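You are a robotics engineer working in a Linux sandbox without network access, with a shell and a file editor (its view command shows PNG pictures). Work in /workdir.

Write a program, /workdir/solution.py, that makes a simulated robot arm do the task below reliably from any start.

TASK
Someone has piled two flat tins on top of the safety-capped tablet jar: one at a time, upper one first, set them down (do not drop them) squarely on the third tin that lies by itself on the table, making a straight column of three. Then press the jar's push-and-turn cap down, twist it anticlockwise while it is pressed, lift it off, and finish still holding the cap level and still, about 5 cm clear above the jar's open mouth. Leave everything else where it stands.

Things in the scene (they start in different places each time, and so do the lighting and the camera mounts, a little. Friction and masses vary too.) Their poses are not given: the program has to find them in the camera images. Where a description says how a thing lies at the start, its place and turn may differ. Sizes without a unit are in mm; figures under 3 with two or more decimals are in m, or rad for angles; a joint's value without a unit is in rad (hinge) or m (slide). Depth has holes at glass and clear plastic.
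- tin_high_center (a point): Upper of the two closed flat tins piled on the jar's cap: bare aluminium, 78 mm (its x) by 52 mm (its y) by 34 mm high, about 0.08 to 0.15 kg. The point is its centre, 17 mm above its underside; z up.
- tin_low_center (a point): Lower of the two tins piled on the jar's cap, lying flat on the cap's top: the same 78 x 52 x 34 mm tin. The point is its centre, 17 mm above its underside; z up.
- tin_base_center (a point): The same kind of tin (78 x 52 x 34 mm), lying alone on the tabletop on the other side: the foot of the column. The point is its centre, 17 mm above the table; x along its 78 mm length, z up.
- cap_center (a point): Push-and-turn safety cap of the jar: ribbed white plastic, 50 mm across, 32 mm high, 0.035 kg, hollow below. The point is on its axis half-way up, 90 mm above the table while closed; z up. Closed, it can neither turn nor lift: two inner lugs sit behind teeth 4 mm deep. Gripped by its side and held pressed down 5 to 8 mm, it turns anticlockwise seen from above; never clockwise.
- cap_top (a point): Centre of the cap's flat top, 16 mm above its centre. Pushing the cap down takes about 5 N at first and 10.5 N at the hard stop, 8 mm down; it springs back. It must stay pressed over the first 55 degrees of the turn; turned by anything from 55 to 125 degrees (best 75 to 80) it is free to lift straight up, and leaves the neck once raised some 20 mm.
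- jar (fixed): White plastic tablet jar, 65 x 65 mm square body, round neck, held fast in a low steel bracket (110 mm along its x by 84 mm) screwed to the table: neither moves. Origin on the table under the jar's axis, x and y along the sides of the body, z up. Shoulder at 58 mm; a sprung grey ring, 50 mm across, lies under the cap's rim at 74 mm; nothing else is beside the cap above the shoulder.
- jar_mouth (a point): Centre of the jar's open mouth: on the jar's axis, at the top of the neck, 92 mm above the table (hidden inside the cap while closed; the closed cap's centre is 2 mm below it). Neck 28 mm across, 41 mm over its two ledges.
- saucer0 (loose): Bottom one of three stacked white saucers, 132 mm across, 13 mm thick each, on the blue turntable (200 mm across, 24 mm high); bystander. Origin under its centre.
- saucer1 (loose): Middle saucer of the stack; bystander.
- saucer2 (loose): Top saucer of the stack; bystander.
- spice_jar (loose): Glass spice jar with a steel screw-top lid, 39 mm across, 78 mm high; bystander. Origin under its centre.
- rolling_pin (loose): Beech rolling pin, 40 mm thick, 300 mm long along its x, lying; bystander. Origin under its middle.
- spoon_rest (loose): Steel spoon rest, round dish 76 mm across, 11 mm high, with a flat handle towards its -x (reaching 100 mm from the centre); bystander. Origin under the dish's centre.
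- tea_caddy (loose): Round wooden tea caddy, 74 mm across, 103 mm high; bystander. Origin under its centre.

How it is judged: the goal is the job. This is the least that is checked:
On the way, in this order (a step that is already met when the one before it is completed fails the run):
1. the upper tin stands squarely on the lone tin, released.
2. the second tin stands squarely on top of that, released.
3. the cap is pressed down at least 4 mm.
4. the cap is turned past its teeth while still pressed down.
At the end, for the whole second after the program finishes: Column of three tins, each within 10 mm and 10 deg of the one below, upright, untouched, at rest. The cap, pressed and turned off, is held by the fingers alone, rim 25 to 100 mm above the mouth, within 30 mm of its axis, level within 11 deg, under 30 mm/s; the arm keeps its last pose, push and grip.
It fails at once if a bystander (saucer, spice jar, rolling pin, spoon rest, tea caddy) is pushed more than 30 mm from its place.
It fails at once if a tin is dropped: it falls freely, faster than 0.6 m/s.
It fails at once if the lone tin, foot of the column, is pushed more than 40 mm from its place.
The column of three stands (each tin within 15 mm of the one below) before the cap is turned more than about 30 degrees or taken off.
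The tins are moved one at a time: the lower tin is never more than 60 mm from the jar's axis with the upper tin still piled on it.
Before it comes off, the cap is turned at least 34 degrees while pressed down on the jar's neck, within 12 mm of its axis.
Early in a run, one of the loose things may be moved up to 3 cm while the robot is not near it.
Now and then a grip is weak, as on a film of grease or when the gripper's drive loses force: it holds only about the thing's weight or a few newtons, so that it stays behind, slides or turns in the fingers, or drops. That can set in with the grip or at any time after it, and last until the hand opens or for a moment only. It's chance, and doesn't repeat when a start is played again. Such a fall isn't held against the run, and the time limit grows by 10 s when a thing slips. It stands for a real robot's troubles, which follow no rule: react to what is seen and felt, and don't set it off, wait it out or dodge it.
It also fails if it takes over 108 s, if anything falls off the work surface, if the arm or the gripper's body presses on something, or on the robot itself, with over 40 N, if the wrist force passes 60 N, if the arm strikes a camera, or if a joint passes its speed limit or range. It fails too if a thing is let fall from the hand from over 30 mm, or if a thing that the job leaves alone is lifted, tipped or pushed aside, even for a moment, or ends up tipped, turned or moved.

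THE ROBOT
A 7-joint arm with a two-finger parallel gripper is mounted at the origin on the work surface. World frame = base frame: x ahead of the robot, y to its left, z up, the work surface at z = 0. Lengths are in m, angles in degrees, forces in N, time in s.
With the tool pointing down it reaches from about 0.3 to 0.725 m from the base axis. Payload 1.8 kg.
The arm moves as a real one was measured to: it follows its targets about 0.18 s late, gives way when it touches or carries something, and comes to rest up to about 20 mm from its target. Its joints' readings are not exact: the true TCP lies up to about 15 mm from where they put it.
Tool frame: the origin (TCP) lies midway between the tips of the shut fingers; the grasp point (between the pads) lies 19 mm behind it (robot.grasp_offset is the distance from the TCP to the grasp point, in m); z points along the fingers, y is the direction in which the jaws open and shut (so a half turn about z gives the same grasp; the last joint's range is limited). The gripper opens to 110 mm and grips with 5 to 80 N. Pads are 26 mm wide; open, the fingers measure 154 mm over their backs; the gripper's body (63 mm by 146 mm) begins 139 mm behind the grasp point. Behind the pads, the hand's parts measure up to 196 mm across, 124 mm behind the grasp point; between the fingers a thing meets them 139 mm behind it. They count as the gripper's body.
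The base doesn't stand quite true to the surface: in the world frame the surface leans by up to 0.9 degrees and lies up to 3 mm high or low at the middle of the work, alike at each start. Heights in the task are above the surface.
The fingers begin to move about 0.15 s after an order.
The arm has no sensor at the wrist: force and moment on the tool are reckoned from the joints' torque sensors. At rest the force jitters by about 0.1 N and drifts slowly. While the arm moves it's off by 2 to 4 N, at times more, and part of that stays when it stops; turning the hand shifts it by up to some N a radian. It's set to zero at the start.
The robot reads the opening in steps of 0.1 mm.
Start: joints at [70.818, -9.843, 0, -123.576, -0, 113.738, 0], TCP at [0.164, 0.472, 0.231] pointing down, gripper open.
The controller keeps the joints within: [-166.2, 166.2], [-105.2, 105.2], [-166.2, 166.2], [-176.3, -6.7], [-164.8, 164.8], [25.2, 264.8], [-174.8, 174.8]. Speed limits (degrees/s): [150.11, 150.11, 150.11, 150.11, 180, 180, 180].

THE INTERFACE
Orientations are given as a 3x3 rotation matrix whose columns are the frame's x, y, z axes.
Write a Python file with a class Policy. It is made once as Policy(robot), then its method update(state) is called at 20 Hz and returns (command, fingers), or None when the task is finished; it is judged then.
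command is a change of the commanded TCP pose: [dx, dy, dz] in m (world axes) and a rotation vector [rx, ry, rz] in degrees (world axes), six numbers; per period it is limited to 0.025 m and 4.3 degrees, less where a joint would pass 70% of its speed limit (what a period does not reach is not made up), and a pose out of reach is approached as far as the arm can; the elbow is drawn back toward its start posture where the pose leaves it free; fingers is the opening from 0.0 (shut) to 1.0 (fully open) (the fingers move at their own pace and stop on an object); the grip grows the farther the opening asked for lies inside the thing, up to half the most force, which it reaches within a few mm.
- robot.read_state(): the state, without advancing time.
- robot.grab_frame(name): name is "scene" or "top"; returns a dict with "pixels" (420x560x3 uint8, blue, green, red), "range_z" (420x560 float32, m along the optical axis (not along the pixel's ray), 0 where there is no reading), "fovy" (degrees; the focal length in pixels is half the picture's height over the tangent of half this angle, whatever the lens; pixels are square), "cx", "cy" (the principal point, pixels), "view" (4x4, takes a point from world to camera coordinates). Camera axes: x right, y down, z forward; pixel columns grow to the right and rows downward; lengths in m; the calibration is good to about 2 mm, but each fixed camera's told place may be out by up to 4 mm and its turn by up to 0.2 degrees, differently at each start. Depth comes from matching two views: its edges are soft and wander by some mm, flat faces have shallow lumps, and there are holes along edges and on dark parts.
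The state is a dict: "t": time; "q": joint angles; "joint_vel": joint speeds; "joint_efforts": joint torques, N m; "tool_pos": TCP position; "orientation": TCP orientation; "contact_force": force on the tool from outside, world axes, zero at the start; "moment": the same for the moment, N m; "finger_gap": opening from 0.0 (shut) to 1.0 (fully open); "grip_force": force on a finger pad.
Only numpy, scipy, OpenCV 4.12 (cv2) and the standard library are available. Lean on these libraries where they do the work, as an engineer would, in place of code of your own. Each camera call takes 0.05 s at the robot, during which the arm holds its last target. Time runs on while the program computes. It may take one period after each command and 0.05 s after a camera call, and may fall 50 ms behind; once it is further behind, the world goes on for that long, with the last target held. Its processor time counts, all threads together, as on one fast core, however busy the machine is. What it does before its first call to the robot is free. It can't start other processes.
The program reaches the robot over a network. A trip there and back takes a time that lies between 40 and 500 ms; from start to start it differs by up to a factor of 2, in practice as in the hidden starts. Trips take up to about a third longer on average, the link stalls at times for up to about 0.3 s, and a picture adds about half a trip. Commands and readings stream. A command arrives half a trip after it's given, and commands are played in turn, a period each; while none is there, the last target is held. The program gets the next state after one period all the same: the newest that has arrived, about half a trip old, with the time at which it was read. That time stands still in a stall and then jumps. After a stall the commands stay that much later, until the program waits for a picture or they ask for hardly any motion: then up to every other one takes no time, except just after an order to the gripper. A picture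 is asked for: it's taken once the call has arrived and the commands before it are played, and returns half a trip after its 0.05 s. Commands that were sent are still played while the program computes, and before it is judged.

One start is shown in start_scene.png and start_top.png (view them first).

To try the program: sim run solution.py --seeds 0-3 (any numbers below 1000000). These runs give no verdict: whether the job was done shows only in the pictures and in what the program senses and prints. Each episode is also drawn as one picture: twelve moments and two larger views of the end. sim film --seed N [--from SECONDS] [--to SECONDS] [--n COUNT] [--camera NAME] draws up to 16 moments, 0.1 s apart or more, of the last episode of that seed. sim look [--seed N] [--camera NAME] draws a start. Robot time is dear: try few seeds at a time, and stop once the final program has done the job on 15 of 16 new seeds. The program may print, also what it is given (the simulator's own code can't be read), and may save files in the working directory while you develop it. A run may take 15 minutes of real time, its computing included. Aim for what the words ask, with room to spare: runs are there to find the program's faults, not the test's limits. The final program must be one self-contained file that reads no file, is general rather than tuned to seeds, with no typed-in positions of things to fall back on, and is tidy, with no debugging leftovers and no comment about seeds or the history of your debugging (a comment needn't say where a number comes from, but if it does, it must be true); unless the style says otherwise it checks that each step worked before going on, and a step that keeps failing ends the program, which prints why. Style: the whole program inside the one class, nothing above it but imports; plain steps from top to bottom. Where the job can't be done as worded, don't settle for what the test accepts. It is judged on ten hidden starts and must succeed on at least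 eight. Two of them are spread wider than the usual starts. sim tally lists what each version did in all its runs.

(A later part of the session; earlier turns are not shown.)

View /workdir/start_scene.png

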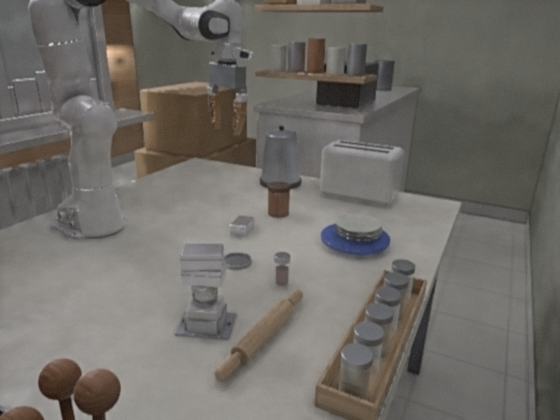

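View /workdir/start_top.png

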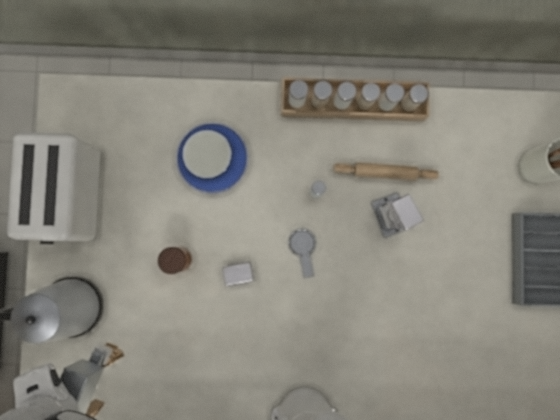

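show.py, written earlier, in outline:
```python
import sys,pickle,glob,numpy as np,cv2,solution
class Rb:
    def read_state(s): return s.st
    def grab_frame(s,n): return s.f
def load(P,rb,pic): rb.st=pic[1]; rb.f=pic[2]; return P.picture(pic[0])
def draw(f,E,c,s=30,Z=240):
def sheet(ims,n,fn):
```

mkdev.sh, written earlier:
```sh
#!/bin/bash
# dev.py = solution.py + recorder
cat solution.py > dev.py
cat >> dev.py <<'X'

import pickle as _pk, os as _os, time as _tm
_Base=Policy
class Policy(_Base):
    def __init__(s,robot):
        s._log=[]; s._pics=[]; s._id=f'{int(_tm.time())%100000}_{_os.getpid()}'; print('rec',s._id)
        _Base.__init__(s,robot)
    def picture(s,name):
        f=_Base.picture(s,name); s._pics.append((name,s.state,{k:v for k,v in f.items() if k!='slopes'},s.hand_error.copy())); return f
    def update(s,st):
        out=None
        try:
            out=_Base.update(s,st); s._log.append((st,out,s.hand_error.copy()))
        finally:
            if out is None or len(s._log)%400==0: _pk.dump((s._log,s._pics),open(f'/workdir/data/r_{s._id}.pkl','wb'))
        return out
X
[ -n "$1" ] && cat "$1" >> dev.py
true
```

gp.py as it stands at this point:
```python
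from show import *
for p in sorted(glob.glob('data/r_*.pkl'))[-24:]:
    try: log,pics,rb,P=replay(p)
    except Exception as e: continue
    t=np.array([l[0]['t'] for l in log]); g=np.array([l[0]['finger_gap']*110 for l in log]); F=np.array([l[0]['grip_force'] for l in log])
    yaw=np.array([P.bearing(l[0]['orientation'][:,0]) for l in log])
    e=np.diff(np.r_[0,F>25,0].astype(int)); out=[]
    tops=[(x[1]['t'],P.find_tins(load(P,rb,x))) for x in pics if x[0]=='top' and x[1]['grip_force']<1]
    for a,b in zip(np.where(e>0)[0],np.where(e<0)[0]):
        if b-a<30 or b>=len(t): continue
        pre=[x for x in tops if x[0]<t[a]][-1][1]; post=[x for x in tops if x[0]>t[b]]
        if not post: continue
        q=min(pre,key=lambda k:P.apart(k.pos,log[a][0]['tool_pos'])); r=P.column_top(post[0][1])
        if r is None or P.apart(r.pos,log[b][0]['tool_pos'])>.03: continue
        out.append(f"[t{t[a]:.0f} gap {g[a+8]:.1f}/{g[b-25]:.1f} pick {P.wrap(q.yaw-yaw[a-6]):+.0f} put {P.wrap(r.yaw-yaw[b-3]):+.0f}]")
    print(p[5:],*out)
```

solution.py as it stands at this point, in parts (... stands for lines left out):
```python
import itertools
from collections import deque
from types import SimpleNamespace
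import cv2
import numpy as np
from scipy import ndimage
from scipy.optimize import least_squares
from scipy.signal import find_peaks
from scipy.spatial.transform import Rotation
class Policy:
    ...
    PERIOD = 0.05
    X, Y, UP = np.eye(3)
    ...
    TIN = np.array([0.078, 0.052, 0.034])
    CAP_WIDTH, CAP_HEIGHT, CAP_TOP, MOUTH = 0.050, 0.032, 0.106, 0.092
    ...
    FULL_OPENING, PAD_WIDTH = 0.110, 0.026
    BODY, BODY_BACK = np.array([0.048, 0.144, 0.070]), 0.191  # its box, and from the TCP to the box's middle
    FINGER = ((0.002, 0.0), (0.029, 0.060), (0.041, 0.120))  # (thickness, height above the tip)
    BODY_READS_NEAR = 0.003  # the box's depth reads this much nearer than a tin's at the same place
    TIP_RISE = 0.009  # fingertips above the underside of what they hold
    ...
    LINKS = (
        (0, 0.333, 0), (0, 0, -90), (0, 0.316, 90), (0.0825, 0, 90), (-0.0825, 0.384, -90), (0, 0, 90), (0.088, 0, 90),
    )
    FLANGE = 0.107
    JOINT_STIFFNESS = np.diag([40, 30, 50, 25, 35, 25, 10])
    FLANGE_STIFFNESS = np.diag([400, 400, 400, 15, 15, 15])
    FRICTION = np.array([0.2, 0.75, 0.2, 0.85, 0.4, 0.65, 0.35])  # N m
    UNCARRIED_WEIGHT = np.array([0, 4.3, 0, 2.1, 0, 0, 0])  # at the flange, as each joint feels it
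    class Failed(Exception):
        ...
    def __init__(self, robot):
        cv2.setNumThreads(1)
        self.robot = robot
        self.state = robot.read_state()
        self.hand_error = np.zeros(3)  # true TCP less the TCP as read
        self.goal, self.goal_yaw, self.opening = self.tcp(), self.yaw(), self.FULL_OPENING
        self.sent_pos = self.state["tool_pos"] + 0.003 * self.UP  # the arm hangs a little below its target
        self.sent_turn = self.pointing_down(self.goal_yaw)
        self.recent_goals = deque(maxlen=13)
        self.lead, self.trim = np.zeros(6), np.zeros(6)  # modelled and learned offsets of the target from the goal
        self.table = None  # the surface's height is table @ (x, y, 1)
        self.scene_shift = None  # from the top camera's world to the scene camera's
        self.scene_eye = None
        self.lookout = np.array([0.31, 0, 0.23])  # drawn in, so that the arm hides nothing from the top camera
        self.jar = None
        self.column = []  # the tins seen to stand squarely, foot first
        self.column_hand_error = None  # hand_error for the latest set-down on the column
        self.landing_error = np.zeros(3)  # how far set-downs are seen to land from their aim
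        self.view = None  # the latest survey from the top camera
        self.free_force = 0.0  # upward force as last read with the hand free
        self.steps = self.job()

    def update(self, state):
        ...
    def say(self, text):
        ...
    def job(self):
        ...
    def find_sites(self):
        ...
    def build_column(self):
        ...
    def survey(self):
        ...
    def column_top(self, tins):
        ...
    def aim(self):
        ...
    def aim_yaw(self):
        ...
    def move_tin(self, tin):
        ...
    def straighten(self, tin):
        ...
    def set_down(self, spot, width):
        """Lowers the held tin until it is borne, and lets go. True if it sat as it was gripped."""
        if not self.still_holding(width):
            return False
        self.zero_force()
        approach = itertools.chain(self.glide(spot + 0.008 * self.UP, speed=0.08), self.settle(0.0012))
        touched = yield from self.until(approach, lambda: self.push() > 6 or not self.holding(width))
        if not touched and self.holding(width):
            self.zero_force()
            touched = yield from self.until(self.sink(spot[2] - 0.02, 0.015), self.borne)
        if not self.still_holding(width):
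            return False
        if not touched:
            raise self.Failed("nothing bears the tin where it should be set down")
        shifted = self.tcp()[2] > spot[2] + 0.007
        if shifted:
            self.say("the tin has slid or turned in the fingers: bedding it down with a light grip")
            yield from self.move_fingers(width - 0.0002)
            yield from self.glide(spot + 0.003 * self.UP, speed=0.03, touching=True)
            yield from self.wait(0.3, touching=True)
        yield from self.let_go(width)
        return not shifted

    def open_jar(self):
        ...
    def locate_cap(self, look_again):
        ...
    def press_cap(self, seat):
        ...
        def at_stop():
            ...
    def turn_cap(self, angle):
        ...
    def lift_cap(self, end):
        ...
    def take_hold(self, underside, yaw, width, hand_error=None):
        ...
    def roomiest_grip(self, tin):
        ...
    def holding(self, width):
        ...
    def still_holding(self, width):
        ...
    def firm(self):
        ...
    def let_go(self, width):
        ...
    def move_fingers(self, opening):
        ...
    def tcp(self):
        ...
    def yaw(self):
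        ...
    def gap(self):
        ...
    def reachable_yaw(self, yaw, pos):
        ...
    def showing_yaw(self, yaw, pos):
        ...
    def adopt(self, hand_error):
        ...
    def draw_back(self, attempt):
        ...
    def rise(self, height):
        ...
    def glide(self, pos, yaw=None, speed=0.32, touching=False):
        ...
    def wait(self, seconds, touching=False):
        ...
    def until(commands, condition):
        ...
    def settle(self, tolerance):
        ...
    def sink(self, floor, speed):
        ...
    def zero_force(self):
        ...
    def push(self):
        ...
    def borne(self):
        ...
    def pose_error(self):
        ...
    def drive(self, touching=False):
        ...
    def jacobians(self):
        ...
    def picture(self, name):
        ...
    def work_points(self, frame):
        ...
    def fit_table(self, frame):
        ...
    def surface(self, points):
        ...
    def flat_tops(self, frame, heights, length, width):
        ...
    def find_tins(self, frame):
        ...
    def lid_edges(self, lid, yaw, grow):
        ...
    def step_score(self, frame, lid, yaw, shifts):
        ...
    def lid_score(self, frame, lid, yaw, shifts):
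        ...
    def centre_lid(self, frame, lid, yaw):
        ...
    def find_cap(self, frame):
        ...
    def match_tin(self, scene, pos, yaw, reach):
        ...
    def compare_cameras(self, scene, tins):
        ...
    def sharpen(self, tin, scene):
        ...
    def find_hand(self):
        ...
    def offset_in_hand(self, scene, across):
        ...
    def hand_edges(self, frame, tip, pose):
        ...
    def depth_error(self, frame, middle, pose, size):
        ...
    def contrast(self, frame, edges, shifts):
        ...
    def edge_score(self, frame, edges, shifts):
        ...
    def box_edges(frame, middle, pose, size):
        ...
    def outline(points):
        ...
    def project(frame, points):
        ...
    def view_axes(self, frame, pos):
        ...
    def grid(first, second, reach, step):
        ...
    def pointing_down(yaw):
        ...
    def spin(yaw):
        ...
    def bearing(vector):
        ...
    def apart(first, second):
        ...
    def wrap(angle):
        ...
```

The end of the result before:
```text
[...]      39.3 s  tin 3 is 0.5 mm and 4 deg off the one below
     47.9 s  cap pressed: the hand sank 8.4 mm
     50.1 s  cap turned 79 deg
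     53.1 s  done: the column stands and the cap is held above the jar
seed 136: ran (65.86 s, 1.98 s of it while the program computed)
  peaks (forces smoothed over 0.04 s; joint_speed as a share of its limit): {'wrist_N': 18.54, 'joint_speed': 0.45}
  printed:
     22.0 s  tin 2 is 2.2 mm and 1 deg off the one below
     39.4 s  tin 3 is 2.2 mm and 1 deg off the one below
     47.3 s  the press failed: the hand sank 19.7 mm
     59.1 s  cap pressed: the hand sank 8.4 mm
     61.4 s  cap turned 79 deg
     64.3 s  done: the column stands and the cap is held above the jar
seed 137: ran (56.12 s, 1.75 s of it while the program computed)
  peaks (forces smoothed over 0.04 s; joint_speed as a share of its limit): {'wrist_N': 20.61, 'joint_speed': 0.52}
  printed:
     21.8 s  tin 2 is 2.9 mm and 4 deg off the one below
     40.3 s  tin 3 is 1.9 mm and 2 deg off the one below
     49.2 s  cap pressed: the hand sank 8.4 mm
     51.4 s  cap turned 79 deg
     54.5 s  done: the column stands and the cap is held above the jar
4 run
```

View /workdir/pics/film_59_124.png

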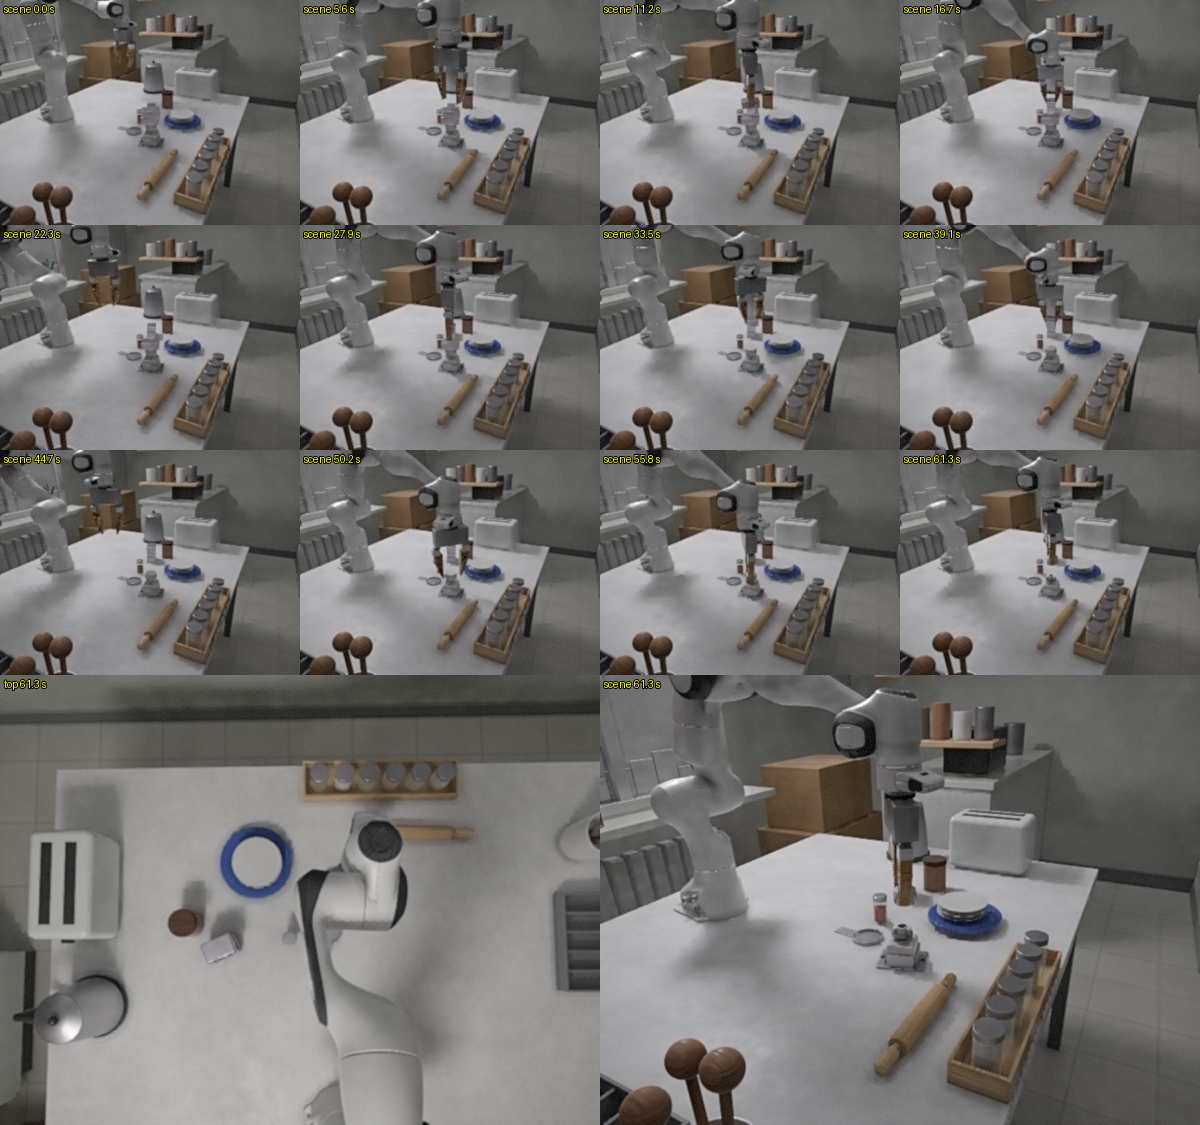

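```bash
cd /workdir && sim run solution.py --seeds 138-141 | grep -v drawn
```

```text
seed 138: ran (88.34 s, 2.45 s of it while the program computed)
  peaks (forces smoothed over 0.04 s; joint_speed as a share of its limit): {'wrist_N': 19.77, 'joint_speed': 0.51}
  printed:
     10.6 s  the grip is weak: putting the tin back
     37.3 s  tin 2 is 3.4 mm and 1 deg off the one below
     57.3 s  tin 3 is 1.2 mm and 0 deg off the one below
     64.6 s  poor grip: 50 mm, 1 N
     68.7 s  the press failed: the hand sank 20.9 mm
     81.4 s  cap pressed: the hand sank 8.6 mm
     83.7 s  cap turned 79 deg
     86.5 s  done: the column stands and the cap is held above the jar
seed 139: ran (34.91 s, 1.12 s of it while the program computed)
  peaks (forces smoothed over 0.04 s; joint_speed as a share of its limit): {'wrist_N': 4.28, 'joint_speed': 0.47}
  printed:
     22.3 s  tin 2 is 6.3 mm and 1 deg off the one below
     33.2 s  stopped: nothing bears the tin where it should be set down
seed 140: ran (73.71 s, 2.0 s of it while the program computed)
  peaks (forces smoothed over 0.04 s; joint_speed as a share of its limit): {'wrist_N': 20.2, 'joint_speed': 0.41}
  printed:
     24.0 s  tin 2 is 0.8 mm and 2 deg off the one below
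     43.8 s  tin 3 is 0.1 mm and 1 deg off the one below
     52.7 s  the press failed: the hand sank 14.3 mm
     66.0 s  cap pressed: the hand sank 8.6 mm
     68.3 s  cap turned 79 deg
     72.0 s  done: the column stands and the cap is held above the jar
seed 141: ran (58.18 s, 1.77 s of it while the program computed)
  peaks (forces smoothed over 0.04 s; joint_speed as a share of its limit): {'wrist_N': 20.48, 'joint_speed': 0.45}
  printed:
     22.8 s  tin 2 is 4.0 mm and 1 deg off the one below
     42.0 s  tin 3 is 5.5 mm and 0 deg off the one below
     51.4 s  cap pressed: the hand sank 8.5 mm
     53.6 s  cap turned 80 deg
     56.7 s  done: the column stands and the cap is held above the jar
4 run
```

```bash
cd /workdir && sim film --seed 139 --from 26 --to 34.5 --n 16; ls -t pics | head -6
```

```text
picture: /workdir/pics/part_3_139.png
part_3_139.png
film_73_141.png
film_73_140.png
film_73_139.png
film_73_138.png
film_69_137.png
```

View /workdir/pics/part_3_139.png

View /workdir/pics/film_73_139.png

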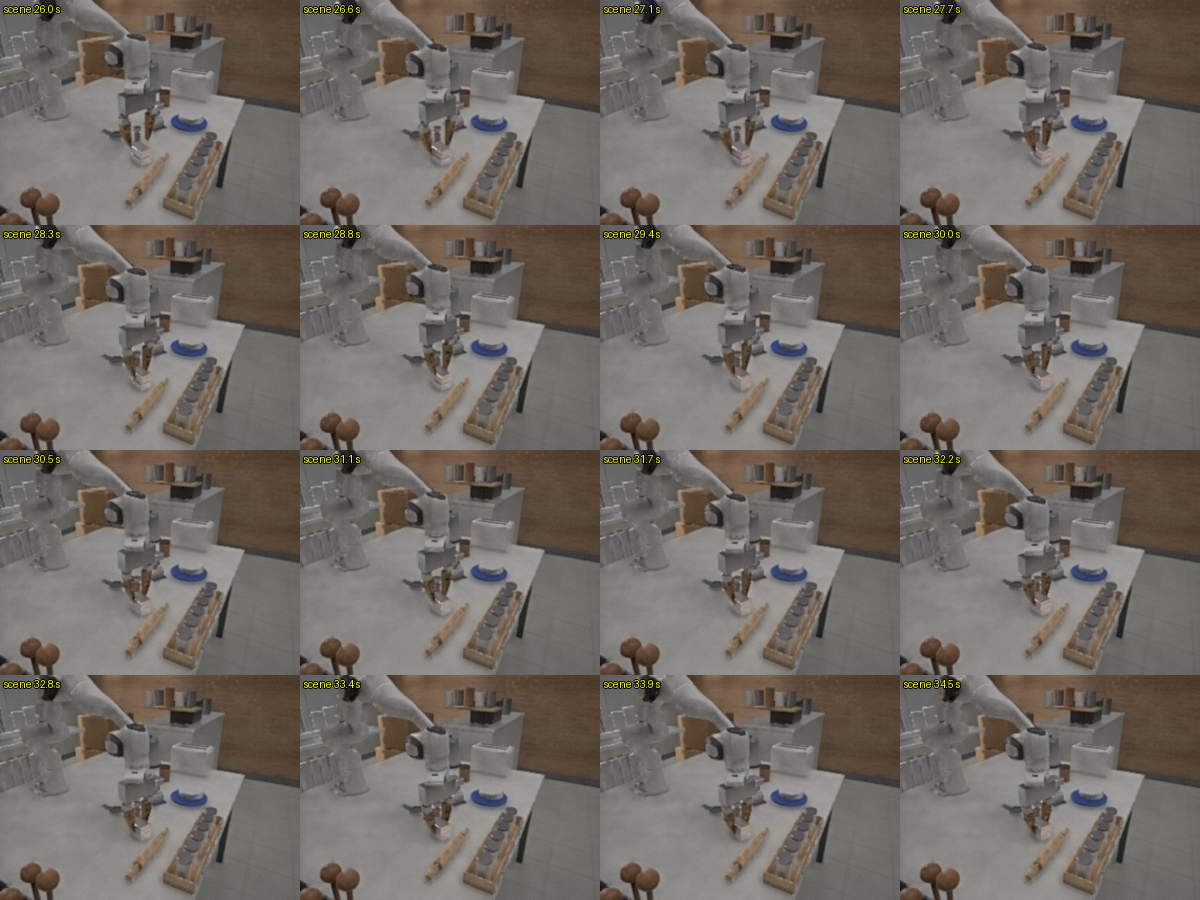

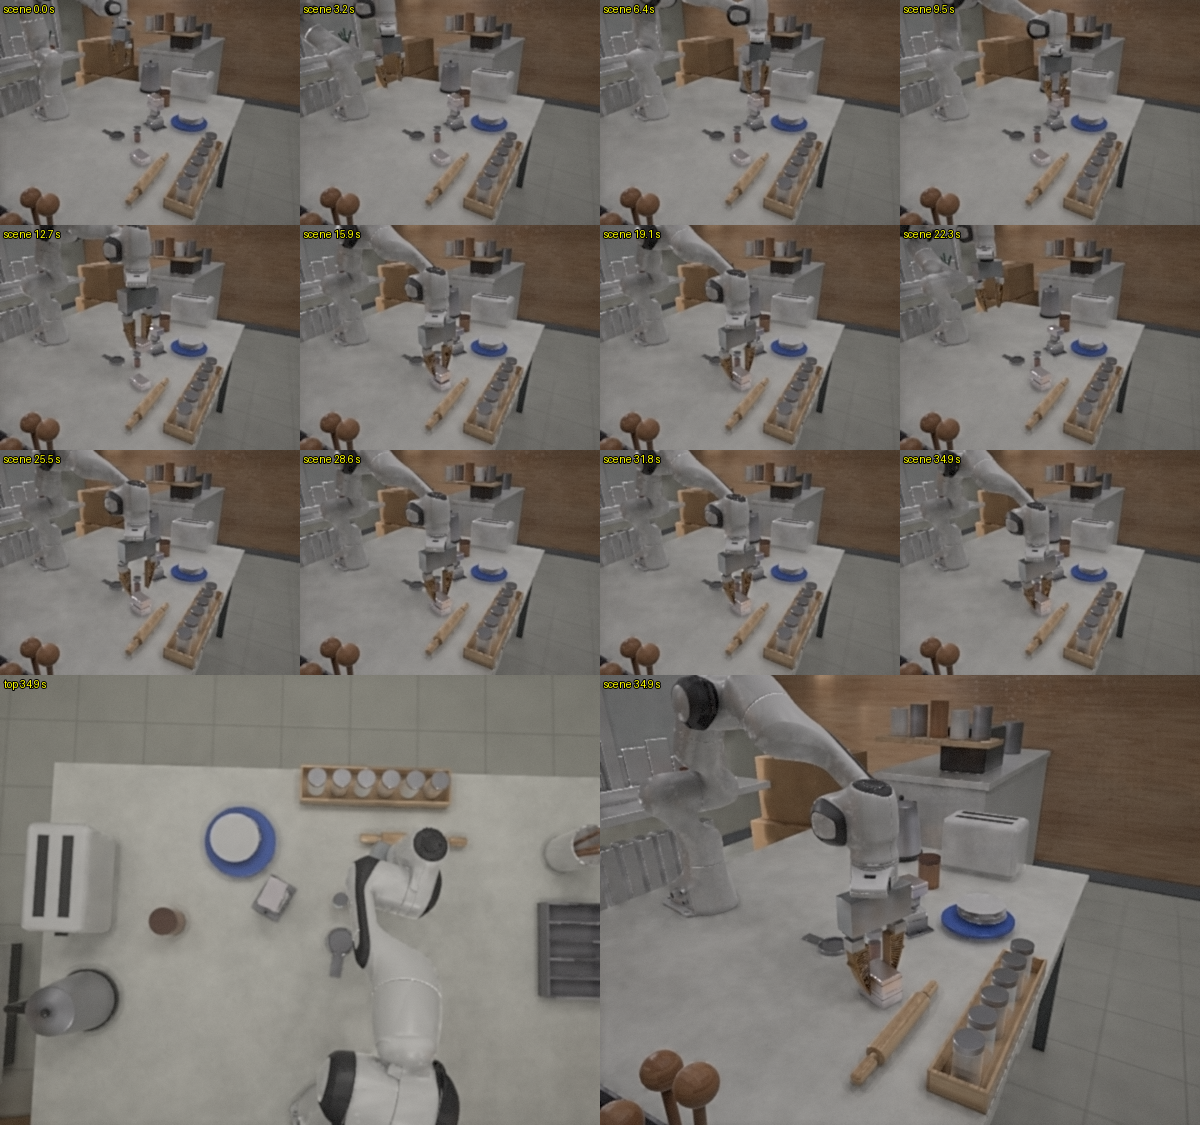

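```bash
cd /workdir && cat > td.py <<'E'
from show import *
R=[]
for p in sorted(glob.glob('data/r_*.pkl'))[-22:]:
    try: log,pics,rb,P=replay(p)
    except Exception as e: continue
    F=np.array([l[0]['grip_force'] for l in log]); e=np.diff(np.r_[0,F>25,0].astype(int))
    for a,b in zip(np.where(e>0)[0],np.where(e<0)[0]):
        if b-a<30 or b>=len(F): continue
        tcp=log[b-3][0]['tool_pos']+log[b-3][2]
        if P.apart(tcp,P.column[0].pos)<.03:
            R.append(((tcp[2]-P.surface(tcp)-.009+.017)%.034-.017)*1e3)
print(np.sort(R).round(1))
E
python3 td.py; cat inj.tpl
```

```text
[-13.   -2.7  -2.6  -2.5  -2.3  -2.   -1.9  -1.7  -1.6  -1.4  -1.   -1.
  -0.9  -0.8  -0.8  -0.4  -0.4  -0.2   0.2   0.3   0.4   0.5   0.8   0.9
   1.1   1.2   1.3   1.3   1.4   1.4   1.6   1.9   2.2   2.4   2.4   2.5
   2.8   2.8   3.    3.2   3.6   3.8   3.8   3.9   4.2   4.2   4.5   4.6
   4.9   5.4   5.6   6.    6.1   8.4  10.1  11.3]

_Rec=Policy
class Policy(_Rec):
    def __init__(s,r):
        s._until=-1; s._done=set(); s._phase=None; s._fake=False; _Rec.__init__(s,r)
    def _fire(s,k,d,o):
        if k not in s._done: s._done.add(k); s._until=s.state['t']+d; s._o=o; s.say('INJECT '+k)
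    def lift_cap(s,e):
        s._phase='lift'; s._e=e; r=yield from _Rec.lift_cap(s,e); s._phase=None; s.say(f'lift -> {r} z={s.tcp()[2]-s.surface(s.jar):.4f}'); return r
    def let_go(s,w):
        s._fake=False; yield from _Rec.let_go(s,w)
    def turn_cap(s,a):
        s._y0=s.goal_yaw; s._phase='turn'; r=yield from _Rec.turn_cap(s,a); s._phase=None; return r
    def update(s,st):
        if 'weak' in CAP and s._phase=='lift' and 'w' not in s._done and s.tcp()[2]>s._e[2]-.004: s._done.add('w'); s._fake=True; s.say('INJECT weak')
        if s._fake: st=dict(st,grip_force=10.)
        out=_Rec.update(s,st)
        if out is None: return None
        if len(s.column)==LEVEL and s.opening<.045 and s.apart(s.goal,s.jar)>SHARE*s.apart(s.column[0].pos,s.jar): s._fire('tindrop',.5,.058)
        if 'turn' in CAP and s._phase=='turn' and s.goal_yaw>s._y0+25: s._fire('turnslip',.4,.0495)
        return (out[0],s._o/.11) if st['t']<s._until else out
```

```bash
cd /workdir && cp solution.py v15.py && python3 - <<'E'
s=open('solution.py').read()
s=s.replace("self.until(self.sink(spot[2] - 0.02, 0.015), self.borne)","self.until(self.sink(spot[2] - 0.008, 0.015), self.borne)")
old=s[s.index("        if not touched:\n            raise self.Failed(\"nothing bears"):s.index("        shifted = self.tcp()[2] > spot[2] + 0.007")]
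s=s.replace(old,'''        if not touched:
            self.say("the hand is below where the tin must stand: the fingers have slid down it")
''')
s=s.replace("        return not shifted\n","        return touched and not shifted\n")
open('solution.py','w').write(s)
E
sed -n '/def set_down/,/def open_jar/p' solution.py
cat > inj2.py <<'E'

_Rec=Policy
class Policy(_Rec):
    _slack=None
    def sink(s,floor,speed):
        if speed==.015: s._slack=s.gap()+.0016; s.say('INJECT slack')
        yield from _Rec.sink(s,floor,speed)
    def let_go(s,w):
        if s._slack: s.say(f"release z {s.tcp()[2]-s.surface(s.tcp()):.4f} grip {s.state['grip_force']:.1f}"); s.opening=s._slack
        s._slack=None; yield from _Rec.let_go(s,w)
    def update(s,st):
        out=_Rec.update(s,st)
        return (out[0],s._slack/.11) if out and s._slack else out
E
./mkdev.sh inj2.py && sim run dev.py --seeds 139
```

```text
    def set_down(self, spot, width):
        """Lowers the held tin until it is borne, and lets go. True if it sat as it was gripped."""
        if not self.still_holding(width):
            return False
        self.zero_force()
        approach = itertools.chain(self.glide(spot + 0.008 * self.UP, speed=0.08), self.settle(0.0012))
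        touched = yield from self.until(approach, lambda: self.push() > 6 or not self.holding(width))
        if not touched and self.holding(width):
            self.zero_force()
            touched = yield from self.until(self.sink(spot[2] - 0.008, 0.015), self.borne)
        if not self.still_holding(width):
            return False
        if not touched:
            self.say("the hand is below where the tin must stand: the fingers have slid down it")
        shifted = self.tcp()[2] > spot[2] + 0.007
        if shifted:
            self.say("the tin has slid or turned in the fingers: bedding it down with a light grip")
            yield from self.move_fingers(width - 0.0002)
            yield from self.glide(spot + 0.003 * self.UP, speed=0.03, touching=True)
            yield from self.wait(0.3, touching=True)
        yield from self.let_go(width)
        return touched and not shifted

    def open_jar(self):
seed 139: ran (57.48 s, 1.96 s of it while the program computed)
  peaks (forces smoothed over 0.04 s; joint_speed as a share of its limit): {'wrist_N': 17.52, 'joint_speed': 0.47}
  printed:
    rec 29749_11332
     16.4 s  INJECT slack
     17.8 s  release z 0.0409 grip 4.2
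     22.5 s  tin 2 is 4.5 mm and 0 deg off the one below
     35.6 s  INJECT slack
     36.9 s  release z 0.0760 grip 5.1
     41.4 s  tin 3 is 1.0 mm and 2 deg off the one below
     50.2 s  cap pressed: the hand sank 8.4 mm
     52.5 s  cap turned 79 deg
     55.7 s  done: the column stands and the cap is held above the jar
seed 139 drawn, picture: /workdir/pics/film_74_139.png
1 run
```

```bash
cd /workdir && sed -i 's/s._slack=s.gap()+.0016/s._slack=.0521/' inj2.py && ./mkdev.sh inj2.py && sim run dev.py --seeds 139
```

```text
seed 139: ran (85.85 s, 2.5 s of it while the program computed)
  peaks (forces smoothed over 0.04 s; joint_speed as a share of its limit): {'wrist_N': 20.09, 'joint_speed': 0.47}
  printed:
    rec 29816_12523
      9.9 s  poor grip: 52 mm, 3 N
     18.5 s  INJECT slack
     19.2 s  the tin has slid or turned in the fingers: bedding it down with a light grip
     20.6 s  release z 0.0467 grip 0.6
     25.1 s  tin 2 is 6.2 mm and 1 deg off the one below
     33.0 s  INJECT slack
     34.5 s  release z 0.0437 grip 1.0
     39.3 s  tin 2 is 6.0 mm and 0 deg off the one below
     51.7 s  INJECT slack
     52.7 s  release z 0.0818 grip 0.5
     57.3 s  tin 3 is 3.9 mm and 0 deg off the one below
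     66.1 s  the press failed: the hand sank 14.3 mm
     78.9 s  cap pressed: the hand sank 8.6 mm
     81.1 s  cap turned 79 deg
     84.3 s  done: the column stands and the cap is held above the jar
seed 139 drawn, picture: /workdir/pics/film_75_139.png
1 run
```

```bash
cd /workdir && cat >> inj2.py <<'E'
    def borne(s): return False
E
./mkdev.sh inj2.py && sim run dev.py --seeds 139; sim tally | tail -5
```

```text
seed 139: ran (59.03 s, 1.79 s of it while the program computed)
  peaks (forces smoothed over 0.04 s; joint_speed as a share of its limit): {'wrist_N': 18.32, 'joint_speed': 0.47}
  printed:
    rec 29916_13891
     16.4 s  INJECT slack
     19.0 s  the hand is below where the tin must stand: the fingers have slid down it
     19.0 s  release z 0.0350 grip 4.1
     23.8 s  tin 2 is 4.7 mm and 1 deg off the one below
     35.6 s  INJECT slack
     38.5 s  the hand is below where the tin must stand: the fingers have slid down it
     38.5 s  release z 0.0689 grip 5.4
     43.1 s  tin 3 is 2.9 mm and 1 deg off the one below
     51.8 s  cap pressed: the hand sank 8.5 mm
     54.1 s  cap turned 79 deg
     57.3 s  done: the column stands and the cap is held above the jar
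seed 139 drawn, picture: /workdir/pics/film_76_139.png
1 run
version 16, solution.py: 13 runs, on seeds 126,130-141; peak wrist force 22 N, highest fall 0 mm, largest shift of a thing to be left alone 0 mm
version 17, dev.py: 1 runs, on seeds 139; peak wrist force 18 N, highest fall 0 mm, largest shift of a thing to be left alone 0 mm
version 18, dev.py: 1 runs, on seeds 139; peak wrist force 20 N, highest fall 0 mm, largest shift of a thing to be left alone 0 mm
version 19, dev.py: 1 runs, on seeds 139; peak wrist force 18 N, highest fall 0 mm, largest shift of a thing to be left alone 1 mm
The program as it stands hasn't run.
```

```bash
cd /workdir && sim run solution.py --seeds 150-153 | grep -v drawn
```

```text
seed 150: ran (67.41 s, 2.08 s of it while the program computed)
  peaks (forces smoothed over 0.04 s; joint_speed as a share of its limit): {'wrist_N': 18.33, 'joint_speed': 0.41}
  printed:
     21.5 s  tin 2 is 6.4 mm and 0 deg off the one below
     34.1 s  tin 2 is 0.4 mm and 0 deg off the one below
     52.4 s  tin 3 is 3.5 mm and 1 deg off the one below
     60.7 s  cap pressed: the hand sank 8.3 mm
     63.0 s  cap turned 80 deg
     65.9 s  done: the column stands and the cap is held above the jar
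seed 151: ran (53.0 s, 1.87 s of it while the program computed)
  peaks (forces smoothed over 0.04 s; joint_speed as a share of its limit): {'wrist_N': 22.22, 'joint_speed': 0.47}
  printed:
     20.3 s  tin 2 is 4.8 mm and 0 deg off the one below
     36.6 s  tin 3 is 3.8 mm and 1 deg off the one below
     45.8 s  cap pressed: the hand sank 8.5 mm
     48.1 s  cap turned 79 deg
     51.3 s  done: the column stands and the cap is held above the jar
seed 152: ran (59.79 s, 1.81 s of it while the program computed)
  peaks (forces smoothed over 0.04 s; joint_speed as a share of its limit): {'wrist_N': 25.01, 'joint_speed': 0.42}
  printed:
     22.8 s  tin 2 is 2.9 mm and 5 deg off the one below
     42.4 s  tin 3 is 1.5 mm and 0 deg off the one below
     52.7 s  cap pressed: the hand sank 8.4 mm
     55.0 s  cap turned 79 deg
     58.1 s  done: the column stands and the cap is held above the jar
seed 153: ran (58.23 s, 1.8 s of it while the program computed)
  peaks (forces smoothed over 0.04 s; joint_speed as a share of its limit): {'wrist_N': 22.77, 'joint_speed': 0.41}
  printed:
     23.7 s  tin 2 is 0.3 mm and 2 deg off the one below
     41.9 s  tin 3 is 1.0 mm and 1 deg off the one below
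     50.9 s  cap pressed: the hand sank 8.4 mm
     53.1 s  cap turned 79 deg
     56.5 s  done: the column stands and the cap is held above the jar
4 run
```

```bash
cd /workdir && sim run solution.py --seeds 154-157 | grep -v drawn
```

```text
seed 154: ran (55.34 s, 1.76 s of it while the program computed)
  peaks (forces smoothed over 0.04 s; joint_speed as a share of its limit): {'wrist_N': 24.25, 'joint_speed': 0.44}
  printed:
     21.8 s  tin 2 is 5.0 mm and 1 deg off the one below
     39.8 s  tin 3 is 1.6 mm and 4 deg off the one below
     48.2 s  cap pressed: the hand sank 8.4 mm
     50.4 s  cap turned 79 deg
     53.7 s  done: the column stands and the cap is held above the jar
seed 155: ran (59.86 s, 1.82 s of it while the program computed)
  peaks (forces smoothed over 0.04 s; joint_speed as a share of its limit): {'wrist_N': 19.83, 'joint_speed': 0.53}
  printed:
     23.1 s  tin 2 is 4.9 mm and 1 deg off the one below
     43.1 s  tin 3 is 0.9 mm and 2 deg off the one below
     52.8 s  cap pressed: the hand sank 8.5 mm
     55.1 s  cap turned 79 deg
     58.3 s  done: the column stands and the cap is held above the jar
seed 156: ran (52.8 s, 1.77 s of it while the program computed)
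  peaks (forces smoothed over 0.04 s; joint_speed as a share of its limit): {'wrist_N': 21.86, 'joint_speed': 0.48}
  printed:
     20.4 s  tin 2 is 2.3 mm and 3 deg off the one below
     37.0 s  tin 3 is 3.7 mm and 2 deg off the one below
     45.8 s  cap pressed: the hand sank 8.4 mm
     48.0 s  cap turned 79 deg
     51.2 s  done: the column stands and the cap is held above the jar
seed 157: ran (55.47 s, 1.82 s of it while the program computed)
  peaks (forces smoothed over 0.04 s; joint_speed as a share of its limit): {'wrist_N': 25.03, 'joint_speed': 0.42}
  printed:
     21.7 s  tin 2 is 4.2 mm and 3 deg off the one below
     39.5 s  tin 3 is 4.1 mm and 5 deg off the one below
     48.5 s  cap pressed: the hand sank 8.4 mm
     50.7 s  cap turned 79 deg
     53.8 s  done: the column stands and the cap is held above the jar
4 run
```

```bash
cd /workdir && sim run solution.py --seeds 158-161 | grep -v drawn
```

```text
seed 158: ran (57.93 s, 1.87 s of it while the program computed)
  peaks (forces smoothed over 0.04 s; joint_speed as a share of its limit): {'wrist_N': 23.26, 'joint_speed': 0.43}
  printed:
     22.4 s  tin 2 is 1.8 mm and 1 deg off the one below
     40.5 s  tin 3 is 1.6 mm and 2 deg off the one below
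     50.9 s  cap pressed: the hand sank 8.7 mm
     53.1 s  cap turned 80 deg
     56.3 s  done: the column stands and the cap is held above the jar
seed 159: ran (55.38 s, 1.88 s of it while the program computed)
  peaks (forces smoothed over 0.04 s; joint_speed as a share of its limit): {'wrist_N': 21.73, 'joint_speed': 0.42}
  printed:
     21.5 s  tin 2 is 2.4 mm and 3 deg off the one below
     38.5 s  tin 3 is 4.0 mm and 0 deg off the one below
     48.3 s  cap pressed: the hand sank 8.4 mm
     50.6 s  cap turned 79 deg
     53.7 s  done: the column stands and the cap is held above the jar
seed 160: ran (113.15 s, 2.68 s of it while the program computed)
  peaks (forces smoothed over 0.04 s; joint_speed as a share of its limit): {'wrist_N': 20.46, 'joint_speed': 0.57}
  printed:
     22.7 s  tin 2 is 8.7 mm and 1 deg off the one below
     36.1 s  tin 2 is 10.0 mm and 1 deg off the one below
     51.3 s  tin 2 is 9.2 mm and 1 deg off the one below
     63.9 s  tin 2 is 7.9 mm and 0 deg off the one below
     83.5 s  tin 3 is 4.2 mm and 1 deg off the one below
     93.3 s  the press failed: the hand sank 17.7 mm
    106.2 s  cap pressed: the hand sank 8.5 mm
    108.5 s  cap turned 79 deg
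    111.6 s  done: the column stands and the cap is held above the jar
seed 161: ran (53.25 s, 1.82 s of it while the program computed)
  peaks (forces smoothed over 0.04 s; joint_speed as a share of its limit): {'wrist_N': 24.2, 'joint_speed': 0.43}
  printed:
     19.8 s  tin 2 is 4.6 mm and 1 deg off the one below
     36.8 s  tin 3 is 2.3 mm and 0 deg off the one below
     46.3 s  cap pressed: the hand sank 8.3 mm
     48.6 s  cap turned 79 deg
     51.7 s  done: the column stands and the cap is held above the jar
4 run
```

```bash
cd /workdir && cp pics/$(ls -t pics | grep _160 | head -1) f160.png && ./mkdev.sh && sim run dev.py --seeds 160 && f=$(ls -t data/*.pkl | head -1) && python3 show.py $f && cat > st.py <<'E'
from show import *
np.set_printoptions(precision=1,suppress=True,linewidth=170)
log,pics,rb,P=replay(sys.argv[1]); print('shift',P.scene_shift*1e3,'foot',P.column[0].pos*1e3,P.column[0].yaw)
ev=[];last=None;ims=[]
for l in log:
    if last is None or (l[2]!=last).any(): ev.append((l[0]['t'],'hand_error',l[2]*1e3)); last=l[2]
F=np.array([l[0]['grip_force'] for l in log]); e=np.diff(np.r_[0,F>25,0].astype(int))
for a,b in zip(np.where(e>0)[0],np.where(e<0)[0]):
    for n,i in(('pregrip',a-8),('grip',a+6),('prerelease',b-4),('released',b+8)):
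        if i<len(log): l=log[i]; ev.append((l[0]['t'],n,(l[0]['tool_pos']+l[2])*1e3,'goal',l[3]*1e3,round(l[4]),l[0]['contact_force']))
for k,x in enumerate(pics):
    if x[0]=='top':
        t=P.column_top(P.find_tins(load(P,rb,x)))
        if t and k+1<len(pics) and pics[k+1][1]['t']-x[1]['t']<1.2:
            raw=t.pos.copy(); sc=load(P,rb,pics[k+1]); t=P.sharpen(t,sc); ev.append((x[1]['t'],'SEEN',t.level,raw*1e3,t.pos*1e3,round(t.yaw)))
            ims.append(draw(sc,P.box_edges(sc,t.pos+P.scene_shift,P.spin(t.yaw),P.TIN),P.column[0].pos+[0,0,.03],45,400)); ims.append(draw(sc,[],P.column[0].pos+[0,0,.03],45,400))
for e in sorted(ev,key=lambda e:e[0]): print(round(e[0],1),*e[1:])
sheet(ims,4,'v.png')
E
python3 st.py $f
```

View /workdir/v1.png

View /workdir/v.png

View /workdir/f160.png

```text
seed 160: ran (85.04 s, 2.17 s of it while the program computed)
  peaks (forces smoothed over 0.04 s; joint_speed as a share of its limit): {'wrist_N': 20.66, 'joint_speed': 0.58}
  printed:
    rec 30275_32258
     22.8 s  tin 2 is 6.6 mm and 2 deg off the one below
     36.3 s  tin 2 is 5.9 mm and 0 deg off the one below
     55.7 s  tin 3 is 12.9 mm and 0 deg off the one below
     68.5 s  tin 3 is 2.6 mm and 3 deg off the one below
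     78.1 s  cap pressed: the hand sank 8.5 mm
     80.4 s  cap turned 79 deg
     83.5 s  done: the column stands and the cap is held above the jar
seed 160 drawn, picture: /workdir/pics/film_89_160.png
1 run
shift [5.  0.1 4.7] foot [613.5 267.8  10. ] 101.94325443959218
0.0 hand_error [0. 0. 0.]
0.3 SEEN 1 [613.5 267.8  10. ] [614.2 268.1  10. ] 102
3.1 SEEN 1 [614.2 266.9  10. ] [614.9 267.1  10. ] 102
5.7 hand_error [-5.6  2.9 -6.1]
9.0 pregrip [621.8 -89.8 143.9] goal [622.4 -91.7 144.8] 33 [-0.6 -1.4  2.4]
9.8 grip [621.9 -92.6 143.7] goal [622.4 -91.7 150.6] 33 [-0.5 -0.6  1.5]
13.7 hand_error [-11.8  -3.5  -5.3]
18.3 prerelease [614.8 265.8  36.7] goal [614.9 267.1  36.7] 102 [-2.2 -0.6  4.9]
18.9 released [617.4 267.3  39.2] goal [614.9 267.1  36.7] 102 [-1.5 -0.9  0.5]
22.5 SEEN 2 [610.5 272.4  44. ] [611.8 272.9  44. ] 100
25.3 hand_error [-13.3  -0.6  -5.3]
27.8 pregrip [612.3 273.   39.9] goal [611.8 272.9  36. ] 100 [-2.8  0.7  1.1]
28.5 grip [612.4 273.   40. ] goal [611.8 272.9  36.4] 100 [-2.8  0.8  1.5]
31.9 prerelease [615.3 267.6  39.8] goal [614.9 267.1  39.9] 102 [-3.8 -0.1  7.1]
32.5 released [616.6 268.1  41.1] goal [614.9 267.1  39.9] 102 [-2.9  0.5  2.2]
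36.0 SEEN 2 [612.2 260.2  44. ] [614.9 261.3  44. ] 102
38.6 hand_error [-5.2  2.2 -4.8]
42.5 pregrip [623.6 -87.9 112.8] goal [623.1 -88.2 110.7] 31 [-0.7 -1.   1.3]
43.2 grip [623.7 -87.6 112.6] goal [623.1 -88.2 116.6] 31 [ 0.4 -0.8  2.4]
46.7 hand_error [-13.1  -0.8  -5.4]
51.4 prerelease [615.1 261.7  72. ] goal [614.9 263.   72.2] 102 [-2.3  0.2  6.4]
51.9 released [617.7 263.   74.7] goal [614.9 263.   72.2] 102 [-1.9  0.4  1.2]
55.3 SEEN 3 [602.  261.7  78. ] [602.  261.7  78. ] 102
60.0 pregrip [601.1 261.5  71.9] goal [602.  261.7  70. ] 102 [-0.8  0.2  1.5]
60.8 grip [602.2 261.6  72.2] goal [602.  261.7  70. ] 102 [-1.4 -0.1  2. ]
64.3 prerelease [616.3 262.7  72.2] goal [614.9 263.   72.2] 102 [-4.1  0.   5.7]
65.0 released [617.  263.   72.9] goal [614.9 263.   72.2] 102 [-3.6  0.5  1.3]
68.2 SEEN 3 [613.5 259.1  78. ] [613.5 259.1  78. ] 105
71.6 hand_error [-6.9  0.2 -4.6]
75.0 pregrip [624.4 -88.3  82.4] goal [624.2 -88.7  78.7] -48 [-0.8 -4.2  0.6]
75.7 grip [622.8 -90.   81.9] goal [622.8 -90.   81. ] -48 [-2.3 -4.9  3.1]
83.3 prerelease [623.6 -95.8 152.5] goal [621.5 -94.7 151.9] 32 [ 0.8 -0.4  0. ]
```

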